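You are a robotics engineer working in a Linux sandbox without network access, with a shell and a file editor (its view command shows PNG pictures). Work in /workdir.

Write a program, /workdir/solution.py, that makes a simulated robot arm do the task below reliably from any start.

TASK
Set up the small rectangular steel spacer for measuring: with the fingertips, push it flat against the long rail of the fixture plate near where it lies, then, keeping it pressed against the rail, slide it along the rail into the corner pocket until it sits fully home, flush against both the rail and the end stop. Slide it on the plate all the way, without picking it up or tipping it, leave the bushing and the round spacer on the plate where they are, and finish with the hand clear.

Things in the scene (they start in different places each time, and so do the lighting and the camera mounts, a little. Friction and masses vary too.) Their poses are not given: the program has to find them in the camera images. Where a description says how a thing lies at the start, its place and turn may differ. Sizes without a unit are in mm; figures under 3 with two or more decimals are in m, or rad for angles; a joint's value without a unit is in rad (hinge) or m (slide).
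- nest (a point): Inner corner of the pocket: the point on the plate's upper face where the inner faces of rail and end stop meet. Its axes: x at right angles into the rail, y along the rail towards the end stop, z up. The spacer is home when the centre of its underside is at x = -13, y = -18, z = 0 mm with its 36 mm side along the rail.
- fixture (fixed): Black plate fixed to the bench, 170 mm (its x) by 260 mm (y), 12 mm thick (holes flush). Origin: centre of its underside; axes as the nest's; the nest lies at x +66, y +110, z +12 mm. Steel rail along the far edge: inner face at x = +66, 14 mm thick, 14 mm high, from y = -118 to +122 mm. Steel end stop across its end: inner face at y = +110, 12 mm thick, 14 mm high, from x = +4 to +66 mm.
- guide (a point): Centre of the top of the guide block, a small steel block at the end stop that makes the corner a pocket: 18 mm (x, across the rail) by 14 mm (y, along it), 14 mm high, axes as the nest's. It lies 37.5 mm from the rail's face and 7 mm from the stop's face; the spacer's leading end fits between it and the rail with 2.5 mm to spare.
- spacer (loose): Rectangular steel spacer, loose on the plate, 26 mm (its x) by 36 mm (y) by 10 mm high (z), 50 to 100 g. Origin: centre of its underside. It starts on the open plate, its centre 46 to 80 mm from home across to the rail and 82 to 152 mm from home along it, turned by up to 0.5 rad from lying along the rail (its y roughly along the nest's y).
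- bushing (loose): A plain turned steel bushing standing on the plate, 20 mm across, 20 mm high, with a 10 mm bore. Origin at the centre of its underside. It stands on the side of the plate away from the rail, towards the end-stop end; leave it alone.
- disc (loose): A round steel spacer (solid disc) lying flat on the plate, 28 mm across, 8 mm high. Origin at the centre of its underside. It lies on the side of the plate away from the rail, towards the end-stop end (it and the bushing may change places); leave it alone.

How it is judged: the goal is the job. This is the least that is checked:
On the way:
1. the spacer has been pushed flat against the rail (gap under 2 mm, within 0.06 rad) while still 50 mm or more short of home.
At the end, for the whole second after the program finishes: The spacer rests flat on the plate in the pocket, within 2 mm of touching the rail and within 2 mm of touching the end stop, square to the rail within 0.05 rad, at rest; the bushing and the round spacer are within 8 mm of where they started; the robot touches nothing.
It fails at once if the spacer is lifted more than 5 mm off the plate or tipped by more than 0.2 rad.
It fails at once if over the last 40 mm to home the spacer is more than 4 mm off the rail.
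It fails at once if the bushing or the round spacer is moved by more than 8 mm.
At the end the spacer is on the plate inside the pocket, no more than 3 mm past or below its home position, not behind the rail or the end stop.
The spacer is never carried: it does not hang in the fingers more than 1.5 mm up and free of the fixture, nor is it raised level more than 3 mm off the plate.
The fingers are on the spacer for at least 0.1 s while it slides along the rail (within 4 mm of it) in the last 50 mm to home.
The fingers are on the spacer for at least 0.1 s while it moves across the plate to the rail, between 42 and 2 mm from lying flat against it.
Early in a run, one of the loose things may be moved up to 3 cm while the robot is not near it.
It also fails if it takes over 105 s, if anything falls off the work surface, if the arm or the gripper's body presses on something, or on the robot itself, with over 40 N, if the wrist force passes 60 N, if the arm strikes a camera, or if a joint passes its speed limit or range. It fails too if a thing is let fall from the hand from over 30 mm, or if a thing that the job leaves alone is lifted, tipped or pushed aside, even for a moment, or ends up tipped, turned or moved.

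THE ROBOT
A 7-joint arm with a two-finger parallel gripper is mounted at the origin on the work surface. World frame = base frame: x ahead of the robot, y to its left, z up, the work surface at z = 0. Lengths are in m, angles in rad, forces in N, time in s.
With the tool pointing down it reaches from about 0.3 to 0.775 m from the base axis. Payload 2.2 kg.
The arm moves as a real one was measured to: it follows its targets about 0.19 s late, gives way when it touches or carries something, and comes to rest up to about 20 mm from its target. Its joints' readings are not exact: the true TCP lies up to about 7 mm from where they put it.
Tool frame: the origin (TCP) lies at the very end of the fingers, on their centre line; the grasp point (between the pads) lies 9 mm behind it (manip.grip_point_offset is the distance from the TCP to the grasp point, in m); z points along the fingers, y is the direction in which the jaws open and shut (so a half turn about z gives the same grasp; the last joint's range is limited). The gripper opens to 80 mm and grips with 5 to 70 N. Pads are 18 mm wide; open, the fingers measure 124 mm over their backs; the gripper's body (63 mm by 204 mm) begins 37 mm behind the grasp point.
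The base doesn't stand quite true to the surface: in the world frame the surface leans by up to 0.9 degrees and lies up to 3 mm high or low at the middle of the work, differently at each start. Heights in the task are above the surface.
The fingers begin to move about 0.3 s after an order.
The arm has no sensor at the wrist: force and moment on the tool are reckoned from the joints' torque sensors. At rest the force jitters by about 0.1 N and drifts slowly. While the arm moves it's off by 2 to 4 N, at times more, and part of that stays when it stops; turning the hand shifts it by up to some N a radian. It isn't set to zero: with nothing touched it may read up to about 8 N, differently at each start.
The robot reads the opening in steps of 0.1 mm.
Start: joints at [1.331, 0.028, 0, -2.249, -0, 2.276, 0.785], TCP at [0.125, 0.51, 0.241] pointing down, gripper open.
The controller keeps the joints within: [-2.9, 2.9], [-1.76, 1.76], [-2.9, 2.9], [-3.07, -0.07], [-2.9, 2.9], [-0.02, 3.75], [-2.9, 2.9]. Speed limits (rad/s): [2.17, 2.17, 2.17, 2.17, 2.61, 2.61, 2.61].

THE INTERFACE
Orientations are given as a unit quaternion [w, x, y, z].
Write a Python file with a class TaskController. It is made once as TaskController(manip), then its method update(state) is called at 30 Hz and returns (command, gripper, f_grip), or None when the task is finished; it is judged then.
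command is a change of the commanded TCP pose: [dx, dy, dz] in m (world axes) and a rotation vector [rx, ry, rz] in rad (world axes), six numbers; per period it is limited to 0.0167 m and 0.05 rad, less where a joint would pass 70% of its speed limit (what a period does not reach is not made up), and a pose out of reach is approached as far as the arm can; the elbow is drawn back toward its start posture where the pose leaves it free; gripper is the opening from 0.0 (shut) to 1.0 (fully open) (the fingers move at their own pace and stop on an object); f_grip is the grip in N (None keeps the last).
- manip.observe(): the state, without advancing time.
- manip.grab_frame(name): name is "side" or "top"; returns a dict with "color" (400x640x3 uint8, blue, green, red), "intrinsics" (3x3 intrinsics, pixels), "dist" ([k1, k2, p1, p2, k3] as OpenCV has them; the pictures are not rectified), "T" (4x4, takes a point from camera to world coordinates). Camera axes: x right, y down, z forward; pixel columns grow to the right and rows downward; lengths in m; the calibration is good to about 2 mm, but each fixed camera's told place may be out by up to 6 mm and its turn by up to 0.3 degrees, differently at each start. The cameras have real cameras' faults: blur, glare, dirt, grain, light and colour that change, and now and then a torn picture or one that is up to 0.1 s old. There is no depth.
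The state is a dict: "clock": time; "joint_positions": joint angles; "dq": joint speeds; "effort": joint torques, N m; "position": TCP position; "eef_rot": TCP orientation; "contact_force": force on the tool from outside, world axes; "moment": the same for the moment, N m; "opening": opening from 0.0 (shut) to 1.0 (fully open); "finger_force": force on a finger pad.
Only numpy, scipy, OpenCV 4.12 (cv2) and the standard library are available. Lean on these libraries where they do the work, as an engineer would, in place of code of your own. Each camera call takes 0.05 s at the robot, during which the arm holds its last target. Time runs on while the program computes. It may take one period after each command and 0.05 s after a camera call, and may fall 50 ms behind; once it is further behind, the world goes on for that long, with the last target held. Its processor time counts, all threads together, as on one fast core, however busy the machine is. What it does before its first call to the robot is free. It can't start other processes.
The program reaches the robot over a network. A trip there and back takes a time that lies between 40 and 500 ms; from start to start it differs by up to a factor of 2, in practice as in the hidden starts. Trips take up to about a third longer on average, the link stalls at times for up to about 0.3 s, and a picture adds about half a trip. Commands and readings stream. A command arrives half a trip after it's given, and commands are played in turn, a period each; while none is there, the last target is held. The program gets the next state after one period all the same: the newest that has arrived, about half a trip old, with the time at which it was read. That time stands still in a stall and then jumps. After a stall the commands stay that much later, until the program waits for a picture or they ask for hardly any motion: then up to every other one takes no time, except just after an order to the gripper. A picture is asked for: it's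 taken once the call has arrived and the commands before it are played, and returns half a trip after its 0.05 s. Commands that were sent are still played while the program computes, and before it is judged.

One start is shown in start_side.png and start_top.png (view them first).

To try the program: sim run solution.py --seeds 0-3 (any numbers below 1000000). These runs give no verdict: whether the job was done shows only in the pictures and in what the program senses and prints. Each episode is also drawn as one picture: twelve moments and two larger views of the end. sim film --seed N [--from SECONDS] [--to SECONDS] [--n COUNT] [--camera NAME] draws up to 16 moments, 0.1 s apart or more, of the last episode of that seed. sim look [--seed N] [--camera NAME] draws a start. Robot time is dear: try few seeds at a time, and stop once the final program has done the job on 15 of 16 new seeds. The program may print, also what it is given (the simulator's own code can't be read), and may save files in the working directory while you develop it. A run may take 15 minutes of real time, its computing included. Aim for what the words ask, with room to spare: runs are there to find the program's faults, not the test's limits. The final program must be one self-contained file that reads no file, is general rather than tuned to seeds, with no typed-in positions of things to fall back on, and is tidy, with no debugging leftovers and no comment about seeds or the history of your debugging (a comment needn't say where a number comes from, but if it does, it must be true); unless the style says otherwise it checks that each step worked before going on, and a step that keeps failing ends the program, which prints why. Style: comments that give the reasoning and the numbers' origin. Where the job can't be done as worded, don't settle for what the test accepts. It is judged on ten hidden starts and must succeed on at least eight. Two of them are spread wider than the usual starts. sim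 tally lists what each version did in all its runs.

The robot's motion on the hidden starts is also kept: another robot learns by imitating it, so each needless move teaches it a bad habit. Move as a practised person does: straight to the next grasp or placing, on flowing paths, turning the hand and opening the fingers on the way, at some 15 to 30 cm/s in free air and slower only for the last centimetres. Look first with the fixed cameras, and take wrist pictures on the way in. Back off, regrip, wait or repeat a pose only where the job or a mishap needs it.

View /workdir/start_side.png

View /workdir/start_top.png

```bash
cd /workdir; ls -la; sim --help; nproc; python3 -c "import cv2,scipy,numpy;print(cv2.__version__,scipy.__version__,numpy.__version__)"
```

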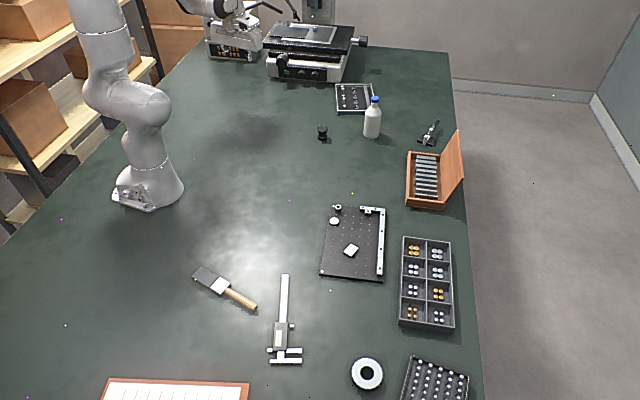

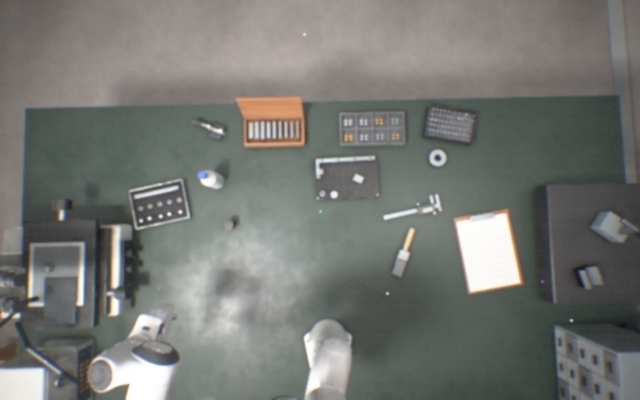

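```text
total 676
drwxr-xr-x  3 agent agent   4096 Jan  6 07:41 .
drwxr-xr-x 23 root  root    4096 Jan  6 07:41 ..
drwxr-xr-x  2 agent agent   4096 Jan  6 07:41 pics
-rw-r--r--  1 agent agent 381218 Jan  1  1970 start_side.png
-rw-r--r--  1 agent agent 294031 Jan  1  1970 start_top.png
usage: sim [-h] {run,look,film,tally} ...

positional arguments:
  {run,look,film,tally}

options:
  -h, --help            show this help message and exit
4
4.12.0 1.16.1 2.3.5
```

```bash
cd /workdir; sim run --help; sim look --help; sim film --help; mkdir -p d; cat > cap.py <<'E'
import numpy as np, pickle, time, os
class TaskController:
    def __init__(s, manip):
        s.m=manip; print([a for a in dir(manip) if not a.startswith('_')], manip.grip_point_offset)
        st=manip.observe(); fr=[]
        for i in range(3):
            for n in ('side','top'):
                f=manip.grab_frame(n); f['name']=n; fr.append(f)
                print(n, manip.observe()['clock'], end='; ')
        print(st); print({k:v for k,v in fr[0].items() if k!='color'},{k:v for k,v in fr[1].items() if k!='color'})
        pickle.dump((st,fr),open('/workdir/d/c%d.pkl'%time.time_ns(),'wb'))
    def update(s,st): return None
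E
time sim run cap.py --seeds 0-1; ls d pics
```

```text
usage: sim run [-h] [--seeds SEEDS] [--film] program

positional arguments:
  program

options:
  -h, --help     show this help message and exit
  --seeds SEEDS
  --film
usage: sim look [-h] [--seed SEED] [--camera CAMERA]

options:
  -h, --help       show this help message and exit
  --seed SEED
  --camera CAMERA
usage: sim film [-h] [--seed SEED] [--from START] [--to STOP] [--n N]
                [--camera CAMERA]

options:
  -h, --help       show this help message and exit
  --seed SEED
  --from START
  --to STOP
  --n N
  --camera CAMERA
seed 0: ran (3.27 s)
  peaks (forces smoothed over 0.04 s; joint_speed as a share of its limit): {'wrist_N': 0.03, 'joint_speed': 0.0}
  printed:
    ['IKError', 'grab_frame', 'grip_point_offset', 'observe'] 0.0088
    side 0.2333; top 0.55; side 0.9083; top 1.225; side 1.5583; top 1.875; {'clock': 0.0, 'joint_positions': array([ 1.33089284e+00,  3.00653792e-02,  1.14147774e-04, -2.24933790e+00,
           -1.64958084e-07,  2.27622279e+00,  7.85413889e-01]), 'dq': array([-0.00106408, -0.00061501, -0.00083516, -0.00030429,  0.00053185,
            0.0010421 , -0.00013137]), 'effort': array([  0.7126726 , -31.43116907,   0.76260526,  21.52137962,
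             0.70183993,   2.01291908,  -0.07446988]), 'position': array([0.12457047, 0.5095055 , 0.23963985]), 'eef_rot': array([ 0.00098062,  0.7866102 ,  0.61744786, -0.00125191]), 'contact_force': array([ 1.80031412,  2.23402199, -3.66376764]), 'moment': array([ 0.29226067, -0.47448905, -0.14738283]), 'finger_force': 0.0, 'opening': 0.9993043478260869}
    {'intrinsics': array([[392.41,   0.  , 322.59],
           [  0.  , 391.91, 199.52],
           [  0.  ,   0.  ,   1.  ]]), 'dist': array([-5.412e-02,  6.110e-02, -9.800e-04, -9.000e-05, -2.060e-02]), 'T': array([[ 0.98416877,  0.12771593, -0.12288403,  0.676292  ],
           [ 0.177074  , -0.67911679,  0.71235187, -0.81206078],
           [ 0.00752607, -0.72283403, -0.6909807 ,  0.83608799],
           [ 0.        ,  0.        ,  0.        ,  1.        ]]), 'name': 'side'} {'intrinsics': array([[291.93333333,   0.        , 324.3       ],
           [  0.        , 291.93333333, 207.9       ],
           [  0.        ,   0.        ,   1.        ]]), 'dist': array([0., 0., 0., 0., 0.]), 'T': array([[-0.00735226, -0.99684538,  0.07902674,  0.44610174],
           [-0.9999537 ,  0.00781974,  0.00560762, -0.01123867],
           [-0.0062079 , -0.07898185, -0.99685672,  1.18838709],
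           [ 0.        ,  0.        ,  0.        ,  1.        ]]), 'name': 'top'}
seed 1: ran (3.36 s)
  peaks (forces smoothed over 0.04 s; joint_speed as a share of its limit): {'wrist_N': 0.05, 'joint_speed': 0.0}
  printed:
    ['IKError', 'grab_frame', 'grip_point_offset', 'observe'] 0.0088
    side 0.25; top 0.5917; side 0.9333; top 1.275; side 1.6167; top 1.9667; {'clock': 0.0, 'joint_positions': array([ 1.33090172e+00,  3.01004424e-02,  1.01665400e-04, -2.24933277e+00,
            2.34483511e-06,  2.27624537e+00,  7.85396291e-01]), 'dq': array([-0.00090847,  0.00028357,  0.0012726 ,  0.00085452,  0.0005576 ,
            0.0013228 ,  0.00066616]), 'effort': array([  0.13035231, -30.20441616,   0.18077877,  22.66265204,
             0.41465636,   2.94636589,  -0.05523566]), 'position': array([0.12457296, 0.50950877, 0.23962565]), 'eef_rot': array([ 0.00098227,  0.78660638,  0.61745273, -0.00125528]), 'contact_force': array([-0.00608046, -3.00400917, -0.96834019]), 'moment': array([-0.14633238,  0.03143335, -0.12230832]), 'finger_force': 0.0, 'opening': 0.9993043478260869}
    {'intrinsics': array([[392.41,   0.  , 322.59],
           [  0.  , 391.91, 199.52],
           [  0.  ,   0.  ,   1.  ]]), 'dist': array([-5.412e-02,  6.110e-02, -9.800e-04, -9.000e-05, -2.060e-02]), 'T': array([[ 0.9877736 ,  0.08416818, -0.13122129,  0.68625302],
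           [ 0.15233034, -0.70008176,  0.69762526, -0.7900203 ],
           [-0.03314778, -0.7090848 , -0.70434365,  0.85330596],
           [ 0.        ,  0.        ,  0.        ,  1.        ]]), 'name': 'side'} {'intrinsics': array([[291.93333333,   0.        , 324.3       ],
           [  0.        , 291.93333333, 207.9       ],
           [  0.        ,   0.        ,   1.        ]]), 'dist': array([0., 0., 0., 0., 0.]), 'T': array([[-2.01490600e-02, -9.96854622e-01,  7.66477576e-02,
             4.43290423e-01],
           [-9.99795992e-01,  2.01978860e-02, -1.38209525e-04,
             1.02490576e-02],
           [-1.41034786e-03, -7.66349057e-02, -9.97058224e-01,
             1.20788143e+00],
           [ 0.00000000e+00,  0.00000000e+00,  0.00000000e+00,
             1.00000000e+00]]), 'name': 'top'}
2 run
d:
c1799221369244493046.pkl
c1799221369427844645.pkl

pics:

real	0m4.765s
user	0m0.023s
sys	0m0.004s
```

```bash
cd /workdir; sed -i '/print/d' cap.py; sed -i 's/def __init__(s, manip):/def __init__(s, manip):\n        s.m=manip/' cap.py; sim run cap.py --seeds 2-11 | grep ran; cat > v.py <<'E'
import pickle,glob,cv2,numpy as np
fs=sorted(glob.glob('d/c*.pkl'))
def rect(f,z=0.012,x0=0.35,x1=0.8,y0=-0.35,y1=0.3,r=0.001):
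    X,Y=np.meshgrid(np.arange(x0,x1,r),np.arange(y1,y0,-r))
    P=np.stack([X,Y,np.full_like(X,z)],-1).reshape(-1,3)
    T=np.linalg.inv(f['T']); pc=P@T[:3,:3].T+T[:3,3]
    uv=cv2.projectPoints(pc,np.zeros(3),np.zeros(3),f['intrinsics'],f['dist'])[0].reshape(X.shape+(2,)).astype('f4')
    return cv2.remap(f['color'],uv[...,0],uv[...,1],cv2.INTER_CUBIC)
for k in (0,1):
    ims=[rect(pickle.load(open(f,'rb'))[1][k],r=0.0014) for f in fs]
    cv2.imwrite('pics/r%d.png'%k,np.vstack([np.hstack(ims[:6]),np.hstack(ims[6:12])]))
E
python3 v.py
```

View /workdir/pics/r0.png

View /workdir/pics/r1.png

```text
seed 2: ran (3.81 s)
seed 3: ran (3.28 s)
seed 4: ran (3.28 s)
seed 5: ran (4.56 s)
seed 6: ran (3.48 s)
seed 7: ran (3.78 s)
seed 8: ran (4.18 s)
seed 9: ran (3.74 s)
seed 10: ran (3.87 s)
seed 11: ran (4.27 s)
```

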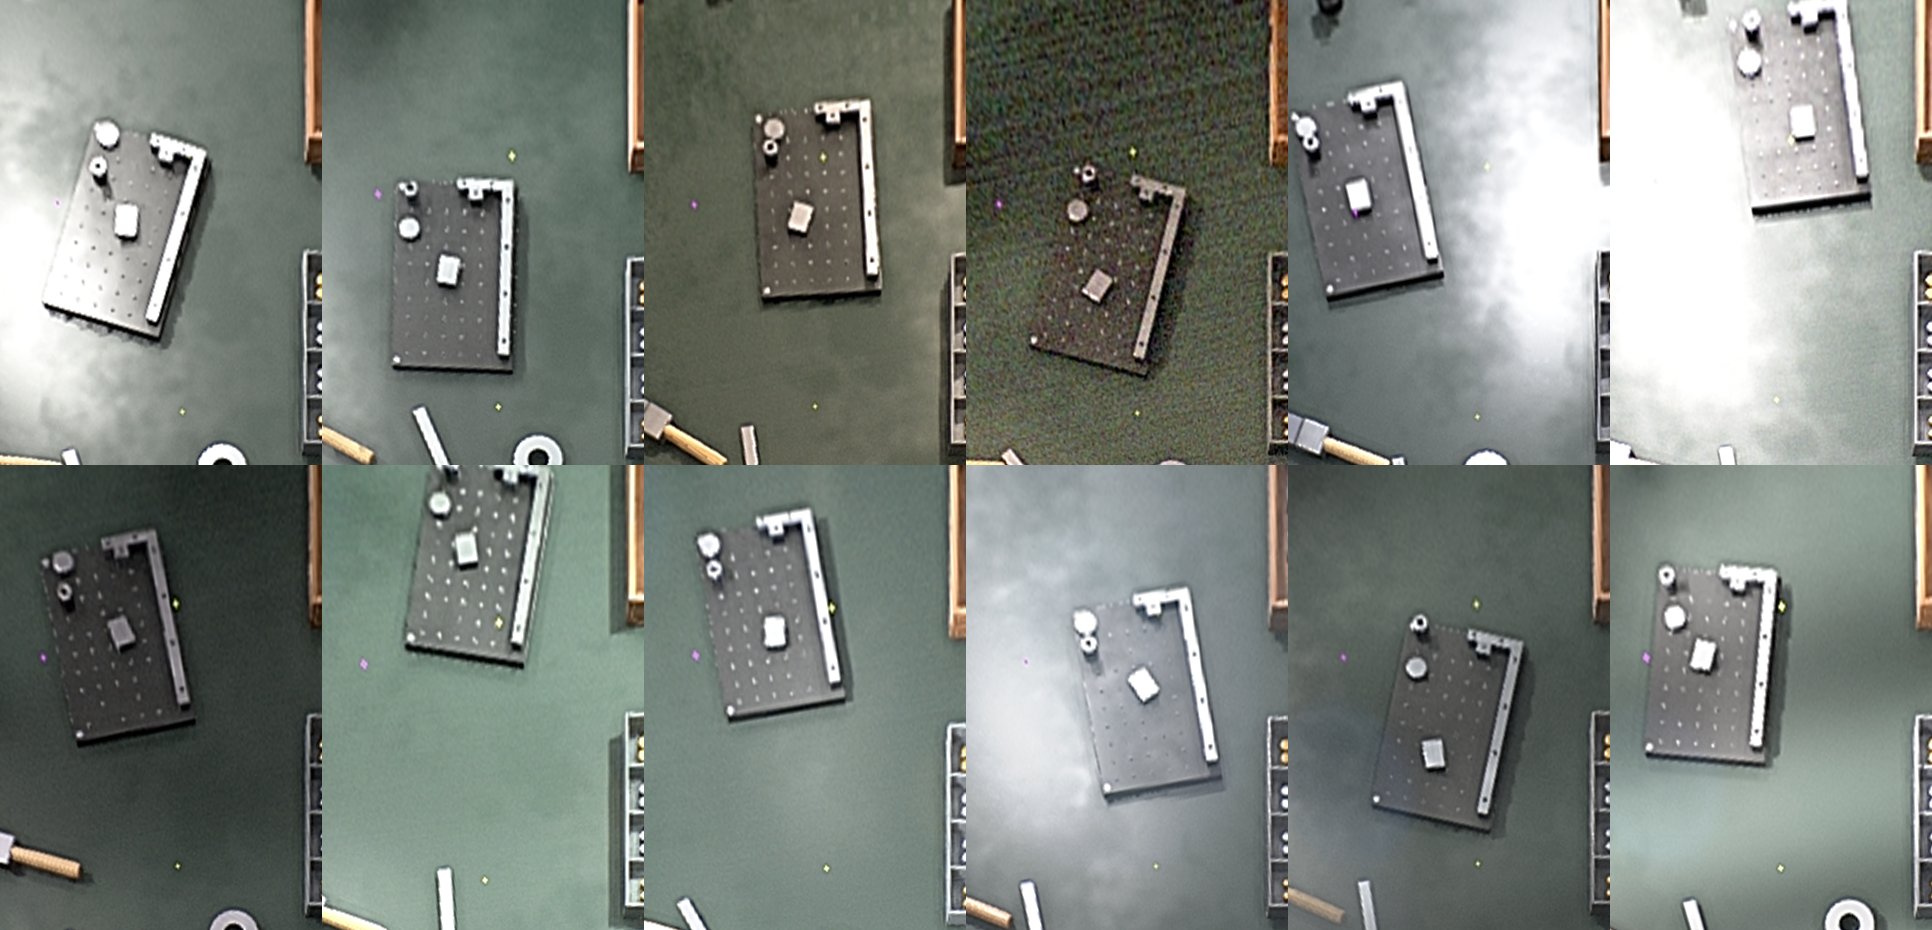

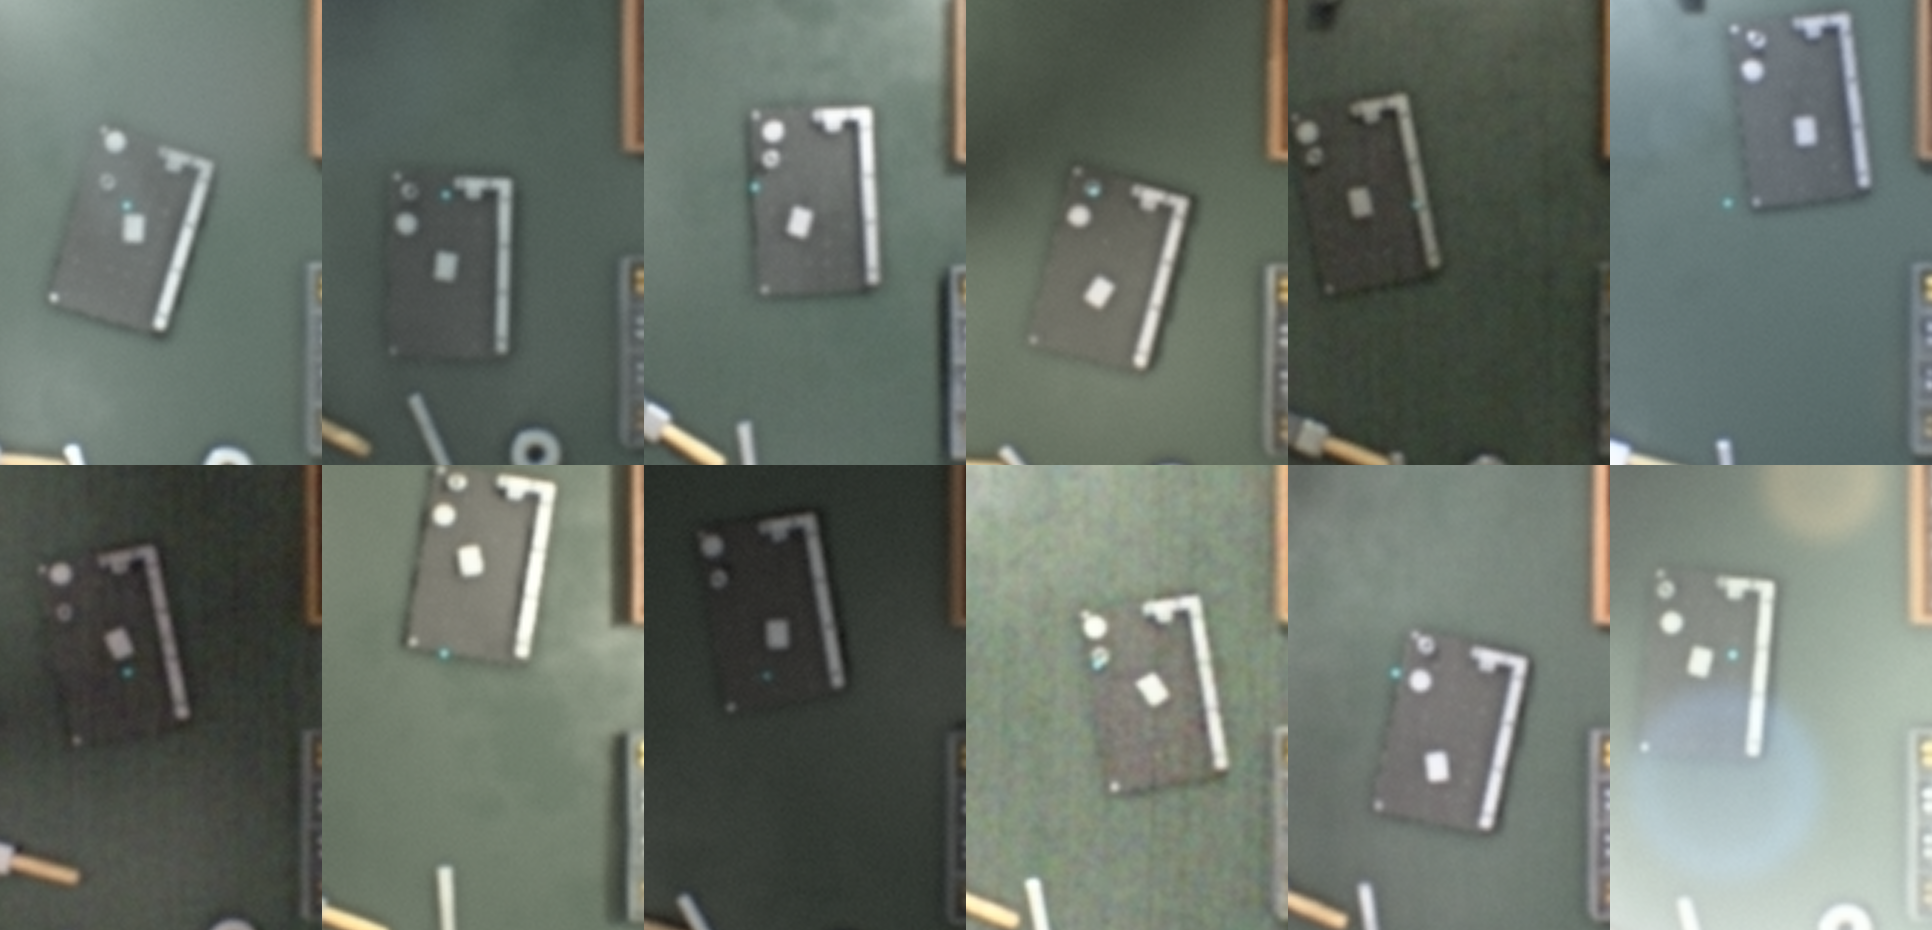

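```bash
cd /workdir; cat > vis.py <<'E'
import cv2
import numpy as np
from scipy.optimize import least_squares
from scipy.spatial.transform import Rotation
from scipy.special import expit

cv2.setNumThreads(1)  # processor time of all threads is charged, so threads gain nothing

MM = 1e-3

# ---- Geometry from the task's description, in the nest's frame. Boxes: centre x, y, size x, y.
PLATE_TOP = 12 * MM
PLATE = np.array([-66, -110, 170, 260]) * MM
STEEL = np.array([[7, -108, 14, 240],        # rail
                  [-31, 6, 62, 12],          # end stop
                  [-37.5, -7, 18, 14]]) * MM  # guide block
STEEL_HEIGHT = 14 * MM
SPACER = np.array([0, 0, 26, 36]) * MM
SPACER_HEIGHT = 10 * MM
HOME = np.array([-13, -18]) * MM
DISC_RADIUS, DISC_HEIGHT = 14 * MM, 8 * MM
BUSHING_RADIUS, BORE_RADIUS, BUSHING_HEIGHT = 10 * MM, 5 * MM, 20 * MM


def rot2(angle):
    c, s = np.cos(angle), np.sin(angle)
    return np.array([[c, -s], [s, c]])


def from_frame(pose, points):
    """Points given in the frame of a planar pose (x, y, yaw), expressed in its parent frame."""
    return np.asarray(points) @ rot2(pose[2]).T + pose[:2]


def into_frame(pose, points):
    return (np.asarray(points) - pose[:2]) @ rot2(pose[2])


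def grid(x0, x1, y0, y1, step):
    return np.stack(np.meshgrid(np.arange(x0, x1, step), np.arange(y0, y1, step)), -1)


def box_mask(points, box, blur):
    """Brightness (0..1) of a box seen through a blur."""
    inside = (box[2:] / 2 - np.abs(points - box[:2])) / blur
    return expit(inside[..., 0]) * expit(inside[..., 1])


def steel_mask(points, blur):
    return sum(box_mask(points, box, blur) for box in STEEL)


def round_mask(points, radius, blur):
    return expit((radius - np.linalg.norm(points, axis=-1)) / blur)


# ================================================================ vision

class View:
    """One picture, which can be resampled on any level plane above the plate."""

    def __init__(self, frame):
        # Hot pixels are strongly coloured and steel is not, so the darkest channel hides them.
        # The square root evens out contrast between glare and shade.
        colour = cv2.GaussianBlur(frame["color"], (0, 0), 0.6)
        self.image = np.sqrt(colour.min(axis=2).astype(np.float32))
        self.K, self.dist, self.T = frame["intrinsics"], frame["dist"], frame["T"]

    def sample(self, xy, height):
        """Brightness at a grid of world points that lie `height` above the plate."""
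        # The lens model is smooth: project a coarse grid and interpolate between its nodes.
        rows, cols = xy.shape[:2]
        n = 12
        u, v = np.meshgrid(np.linspace(0, 1, n), np.linspace(0, 1, n))
        nodes = xy[0, 0] + u[..., None] * (xy[0, -1] - xy[0, 0]) + v[..., None] * (xy[-1, 0] - xy[0, 0])
        world = np.dstack([xy, np.full((rows, cols), PLATE_TOP + height)]).reshape(-1, 3)
        camera = (world - self.T[:3, 3]) @ self.T[:3, :3]
        pixels = cv2.projectPoints(camera, np.zeros(3), np.zeros(3), self.K, self.dist)[0]
        pixels = pixels.reshape(rows, cols, 2).astype(np.float32)
        return cv2.remap(self.image, pixels, None, cv2.INTER_LINEAR, borderMode=cv2.BORDER_REPLICATE)

    def slant(self, xy):
        """Apparent shift towards the camera of a point, per unit of depth below the sampled plane."""
        return (self.T[:2, 3] - xy) / (self.T[2, 3] - PLATE_TOP)


def high_pass(image, sigma):
    return image - cv2.GaussianBlur(image, (0, 0), sigma)


def best_match(image, template):
    """Best normalised correlation, and the template's corner there as (row, column)."""
    scores = cv2.matchTemplate(image, template.astype(np.float32), cv2.TM_CCOEFF_NORMED)
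    _, score, _, (col, row) = cv2.minMaxLoc(scores)
    return score, (row, col)


def fit_layers(values, layers, guess):
    """Fit a planar pose so that a weighted sum of layers(pose) explains the sampled values.

    Lighting is unknown, so each layer's brightness is solved for linearly. Returns the pose and
    the share of what the other layers leave unexplained that the first layer explains.
    """
    def misfit(columns):
        A = np.column_stack(columns)
        weights = np.linalg.solve(A.T @ A + 1e-6 * np.eye(A.shape[1]), A.T @ values)
        return A @ weights - values

    scale = np.array([MM, MM, 0.02])
    result = least_squares(lambda d: misfit(layers(guess + d * scale)), np.zeros(3),
                           method="lm", xtol=1e-2, ftol=1e-4, max_nfev=40)
    pose = guess + result.x * scale
    return pose, 1 - np.sum(result.fun ** 2) / np.sum(misfit(layers(pose)[1:]) ** 2)


def search_fixture(view):
    """Rough nest pose: the bright L on its dark plate, anywhere in reach, its rail on the far side."""
    step = 4 * MM
    area = grid(0.2, 0.9, -0.55, 0.55, step)
    image = high_pass(view.sample(area, STEEL_HEIGHT), 4)
    patch = grid(-0.15, 0.15, -0.17, 0.17, step)
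    best = (-1, None)
    for yaw in np.arange(-0.7, 0.71, 0.05):
        local = patch @ rot2(yaw) + PLATE[:2]
        drawing = steel_mask(local, 2 * MM) - 0.25 * box_mask(local, PLATE, 2 * MM)
        score, corner = best_match(image, high_pass(drawing, 4))
        if score > best[0]:
            centre = area[corner] - patch[0, 0]
            best = (score, np.append(centre - rot2(yaw) @ PLATE[:2], yaw))
    return best[1], best[0]


def fit_fixture(view, guess):
    """Nest pose to a fraction of a pixel, from a band around the rail, end stop and guide."""
    local = grid(-0.08, 0.03, -0.25, 0.03, 2.5 * MM)
    band = steel_mask(local, 4 * MM) > 0.04
    world = from_frame(guess, local)
    values = view.sample(world, STEEL_HEIGHT)[band].astype(float)
    drop = view.slant(from_frame(guess, PLATE[:2])) * STEEL_HEIGHT @ rot2(guess[2])
    world, along = world[band], local[band][:, 1] / 0.1

    def layers(pose):
        points = into_frame(pose, world)
        top = steel_mask(points, BLUR)
        sides = np.maximum(steel_mask(points - drop, BLUR) - top, 0)
        plate = box_mask(points - drop, PLATE, BLUR) * (1 - top)
        return [top, top * along, sides, plate, np.ones_like(top), along, along ** 2]

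    return fit_layers(values, layers, guess)

BLUR = 1.5 * MM

def find_rounds(view, nest):
    """Centres of the disc and the bushing in the nest's frame."""
    step = 2 * MM
    area = grid(-0.175, -0.05, -0.13, 0.04, step)
    patch = grid(-0.02, 0.0201, -0.02, 0.0201, step)
    image = view.sample(from_frame(nest, area), DISC_HEIGHT)
    s1, corner = best_match(image, round_mask(patch, DISC_RADIUS, BLUR))
    disc = area[corner] - patch[0, 0]
    patch = patch[3:-3, 3:-3]
    image = view.sample(from_frame(nest, area), BUSHING_HEIGHT)
    ring = round_mask(patch, BUSHING_RADIUS, BLUR) - round_mask(patch, BORE_RADIUS, BLUR)
    s2, corner = best_match(image, ring)
    return disc, area[corner] - patch[0, 0], s1, s2


def find_spacer(view, nest):
    step = 2 * MM
    area = grid(-0.16, 0.012, -0.245, 0.012, step)
    image = view.sample(from_frame(nest, area), SPACER_HEIGHT)
    patch = grid(-0.026, 0.0261, -0.026, 0.0261, step)
    best = (-1, None)
    for yaw in np.arange(-1.5, 1.6, 0.15):
        score, corner = best_match(image, box_mask(patch @ rot2(yaw), SPACER, BLUR))
        if score > best[0]:
            best = (score, np.append(area[corner] - patch[0, 0], yaw))
    return fit_spacer(view, nest, best[1]) + (best[0],)


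def fit_spacer(view, nest, guess):
    patch = grid(-0.032, 0.0321, -0.032, 0.0321, 2 * MM)
    near = np.linalg.norm(patch, axis=-1) < 0.032
    local = patch + guess[:2]
    values = view.sample(from_frame(nest, local), SPACER_HEIGHT)[near].astype(float)
    slant = view.slant(from_frame(nest, guess[:2])) @ rot2(nest[2])
    local = local[near]
    steel = steel_mask(local + slant * (STEEL_HEIGHT - SPACER_HEIGHT), BLUR)
    ground = [steel, np.ones_like(steel), *(patch[near].T / 0.03)]

    def layers(pose):
        top = box_mask(into_frame(pose, local), SPACER, BLUR)
        foot = box_mask(into_frame(pose, local - slant * SPACER_HEIGHT), SPACER, BLUR)
        return [top, np.maximum(foot - top, 0), *ground]

    return fit_layers(values, layers, guess)
E
cat > tv.py <<'E'
import pickle,glob,time
from vis import *
np.set_printoptions(precision=1,suppress=True,linewidth=200)
for i,f in enumerate(sorted(glob.glob('d/c*.pkl'))):
    fr=pickle.load(open(f,'rb'))[1]
    for k in (0,4,1,5):
        v=View(fr[k]); t=time.process_time()
        g,s=search_fixture(v); t1=time.process_time()
        n,q=fit_fixture(v,g); t2=time.process_time()
        sp,qs,ss=find_spacer(v,n); t3=time.process_time()
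        r=find_rounds(v,n)
        print(i,fr[k]['name'].ljust(4),n*1000,'%.2f %.2f'%(s,q),sp*1000,'%.2f %.2f'%(qs,ss),r[0]*1e3,r[1]*1e3,'%.2f %.2f'%r[2:],np.array([t1-t,t2-t1,t3-t2])*1e3)
E
OMP_NUM_THREADS=1 python3 tv.py
```

```text
0 side [ 622.7   64.7 -280.5] 0.56 0.42 [-71.6 -97.9 120.4] 0.57 0.76 [-129.    6.] [-123.   -8.] 0.87 0.70 [62.8 24.9 15.1]
0 side [ 622.7   64.7 -280.5] 0.56 0.42 [-71.6 -97.9 121.5] 0.57 0.76 [-129.    6.] [-123.   -8.] 0.88 0.70 [55.7 23.  14.2]
0 top  [ 630.5   64.8 -295.2] 0.74 0.80 [ -65.4 -107.9  243.7] 0.96 0.97 [-127.    0.] [-121.  -56.] 0.96 0.82 [54.8 13.8 10.7]
0 top  [ 630.5   64.8 -295.1] 0.74 0.80 [ -65.4 -107.9  244.2] 0.96 0.97 [-127.    0.] [-121.  -56.] 0.96 0.82 [54.3 13.2 10.7]
1 side [604.5  21.5 -26.1] 0.64 0.63 [ -73.1 -110.  -154.2] 0.94 0.92 [-131.  -50.] [-127.  -62.] 0.94 0.82 [56.8 15.9  9.6]
1 side [604.5  21.5 -26. ] 0.64 0.63 [ -73.1 -109.9 -153.7] 0.94 0.92 [-131.  -50.] [-127.  -62.] 0.94 0.82 [53.9 16.   9.7]
1 top  [597.9  36.6 -22.2] 0.73 0.87 [ -73.1 -110.2 -123.9] 0.96 0.97 [-129.  -52.] [-131.  -52.] 0.97 0.80 [55.  14.3 10. ]
1 top  [597.9  36.6 -22.3] 0.73 0.87 [ -73.1 -110.2 -120.1] 0.96 0.97 [-129.  -52.] [-131.  -52.] 0.97 0.80 [55.9 14.1 10. ]
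2 side [651.2 130.2  53.1] 0.66 0.68 [ -89.3 -139.2 -346.2] 0.95 0.93 [-119.  -12.] [-119.  -26.] 0.83 0.82 [55.  14.5  9.7]
2 side [651.2 130.3  53.2] 0.66 0.68 [ -89.3 -139.2 -343.3] 0.95 0.93 [-119.  -12.] [-119.  -26.] 0.83 0.82 [56.6 14.4  9.9]
2 top  [651.1 134.9  51.3] 0.71 0.79 [ -91.  -140.9 -325.5] 0.95 0.97 [-121.  -12.] [-127.  -50.] 0.97 0.81 [57.  16.3 10.4]
2 top  [651.1 134.9  50.9] 0.71 0.79 [ -91.  -140.9 -323.5] 0.96 0.97 [-121.  -12.] [-127.  -50.] 0.97 0.81 [55.3 16.  10.8]
3 side [ 642.7   12.2 -248.3] 0.63 0.54 [ -74.1 -143.4 -340.8] 0.86 0.90 [-129.  -46.] [-121.   -4.] 0.94 0.81 [56.4 18.2  9.8]
3 side [ 642.7   12.5 -249. ] 0.62 0.49 [ -74.  -143.7 -326.2] 0.86 0.91 [-129.  -48.] [-123.  -58.] 0.92 0.79 [54.1 17.9  9.2]
3 top  [ 642.1   12.3 -257.2] 0.74 0.90 [ -72.2 -143.4 -312.3] 0.96 0.97 [-127.  -48.] [-127.  -48.] 0.98 0.81 [53.7 13.8  9.5]
3 top  [ 642.1   12.4 -256.9] 0.74 0.91 [ -72.1 -143.4 -310.1] 0.96 0.97 [-127.  -48.] [-127.  -48.] 0.98 0.81 [54.3 12.4  9.4]
4 side [500.7 152.4 204.8] 0.58 0.61 [ -76.3 -123.3   37.4] 0.92 0.93 [-129.  -12.] [-127.  -26.] 0.86 0.74 [55.3 12.1 10.2]
4 side [500.7 152.4 204.9] 0.58 0.61 [ -76.3 -123.3   38.9] 0.92 0.93 [-129.  -12.] [-127.  -26.] 0.86 0.74 [53.9 12.5 10. ]
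4 top  [502.6 152.9 196.7] 0.72 0.77 [ -76.7 -122.8   20.7] 0.95 0.97 [-131.  -12.] [-127.  -48.] 0.96 0.81 [54.  12.1 10. ]
4 top  [502.7 152.6 196.3] 0.71 0.79 [ -76.6 -122.5   11. ] 0.95 0.97 [-131.  -12.] [-127.  -48.] 0.96 0.80 [54.4 14.1 10. ]
5 side [665.  270.5 124.4] 0.42 0.47 [ -62.9 -146.7  -59. ] 0.79 0.84 [-127.  -50.] [-117.   -6.] 0.79 0.75 [53.9 15.7 11.2]
5 side [665.  270.5 124.3] 0.42 0.46 [ -63.  -146.7  -59.7] 0.79 0.84 [-127.  -50.] [-117.   -6.] 0.79 0.74 [53.6 15.9 10.9]
5 top  [669.2 266.8 124. ] 0.64 0.81 [ -65.  -142.9  -24.8] 0.97 0.98 [-129.  -50.] [-131.  -52.] 0.97 0.79 [55.7 13.9 10.2]
5 top  [669.2 266.9 124.1] 0.64 0.81 [ -65.  -142.9  -24.2] 0.97 0.98 [-129.  -50.] [-131.  -52.] 0.97 0.79 [53.4 13.6 10.3]
6 side [557.  178.2 194.2] 0.66 0.68 [ -59.2 -112.6  190.4] 0.90 0.93 [-119.    2.] [-125.  -54.] 0.92 0.89 [55.3 15.4  9.4]
6 side [557.  178.1 194.2] 0.66 0.71 [ -59.1 -112.5  189. ] 0.90 0.93 [-119.    2.] [-125.  -54.] 0.92 0.89 [54.5 15.7 10.1]
6 top  [552.7 171.8 200.4] 0.69 0.79 [ -59.5 -111.4  243.4] 0.94 0.96 [-121.    0.] [-121.   -2.] 0.96 0.81 [55.2 11.9 10.7]
6 top  [552.8 171.8 200. ] 0.69 0.80 [ -59.4 -111.7  259.4] 0.95 0.96 [-121.   -2.] [-121.   -2.] 0.96 0.81 [55.  15.2 10.7]
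7 side [ 653.   267.3 -158.2] 0.57 0.30 [ -84.2 -111.2  336.7] 0.88 0.91 [-131.  -50.] [-127.  -66.] 0.96 0.81 [54.1 14.   9.1]
7 side [ 653.1  267.3 -158.5] 0.57 0.31 [ -84.2 -111.2  337.1] 0.88 0.91 [-131.  -50.] [-127.  -66.] 0.96 0.81 [54.3 13.9  9.8]
7 top  [ 657.9  261.2 -162.9] 0.66 0.73 [ -83.9 -109.9  361.4] 0.96 0.96 [-131.  -54.] [-131.  -58.] 0.97 0.81 [53.6 14.1 10.3]
7 top  [ 657.8  261.1 -162.9] 0.68 0.75 [ -83.9 -110.   361.2] 0.96 0.96 [-131.  -54.] [-131.  -58.] 0.97 0.81 [54.1 13.8 10.2]
8 side [572.  207.7 171.5] 0.64 0.78 [ -62.9 -142.3 -134.2] 0.93 0.95 [-131.   -6.] [-131.  -54.] 0.96 0.88 [54.6 12.   9.3]
8 side [572.  207.7 171.5] 0.64 0.79 [ -62.9 -142.3 -133.7] 0.92 0.94 [-131.   -6.] [-131.  -54.] 0.96 0.88 [54.9 12.   9.2]
8 top  [574.7 216.1 171.2] 0.69 0.85 [ -63.4 -143.1 -120.4] 0.94 0.96 [-133.   -8.] [-131.  -56.] 0.96 0.81 [54.2 14.  10.4]
8 top  [574.7 216.1 170.9] 0.69 0.85 [ -63.3 -143.2 -121.9] 0.95 0.96 [-133.   -8.] [-133.  -56.] 0.96 0.81 [53.9 14.1  9.7]
9 side [648.2  99.2 171.2] 0.67 0.78 [ -68.  -105.6  403.7] 0.94 0.92 [-133.   -4.] [-133.  -46.] 0.92 0.78 [54.3 15.6  9.7]
9 side [648.2  99.2 171.1] 0.67 0.78 [ -68.  -105.7  402. ] 0.94 0.92 [-133.   -4.] [-133.  -46.] 0.92 0.78 [55.7 14.2 10.5]
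9 top  [661.5 102.  167. ] 0.69 0.82 [ -68.7 -105.4  415.7] 0.94 0.95 [-135.  -48.] [-135.  -48.] 0.97 0.80 [52.8 14.   9.9]
9 top  [661.3 102.  167.8] 0.68 0.83 [ -68.5 -105.4  429.2] 0.94 0.95 [-135.  -48.] [-135.  -48.] 0.97 0.82 [54.9 14.1 10.1]
10 side [ 663.5   29.8 -205.5] 0.62 0.65 [ -77.1 -161.2  332.7] 0.94 0.94 [-127.  -46.] [-123.  -58.] 0.94 0.81 [54.1 15.5  9.7]
10 side [ 663.5   29.8 -205.6] 0.61 0.64 [ -77.1 -161.1  329.6] 0.94 0.94 [-127.  -46.] [-123.  -58.] 0.94 0.81 [51.9 15.3  9.9]
10 top  [ 666.    19.1 -214.7] 0.71 0.90 [ -75.3 -161.   310.9] 0.96 0.97 [-125.  -48.] [-125.  -48.] 0.98 0.82 [55.3 13.6  9.3]
10 top  [ 666.1   19.1 -214.1] 0.71 0.90 [ -75.4 -160.8  303.4] 0.94 0.95 [-125.  -48.] [-125.  -48.] 0.98 0.81 [53.5 11.8  9.9]
11 side [569.2 123.9 -89.3] 0.67 0.55 [ -77.6 -107.  -144.2] 0.90 0.91 [-123.  -54.] [-135.  -10.] 0.94 0.84 [54.1 20.8  9.4]
11 side [569.2 123.9 -89.5] 0.67 0.54 [ -77.5 -107.  -145.4] 0.89 0.90 [-123.  -54.] [-135.  -10.] 0.94 0.84 [52.8 20.7  9.4]
11 top  [562.5 124.4 -90.3] 0.71 0.86 [ -76.9 -106.4 -152.9] 0.96 0.97 [-123.  -56.] [-135.  -12.] 0.97 0.81 [52.5 11.7  9.1]
11 top  [562.6 124.4 -90. ] 0.69 0.85 [ -76.9 -106.3 -151.2] 0.95 0.97 [-123.  -56.] [-135.  -12.] 0.97 0.82 [52.  11.6  9. ]
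```

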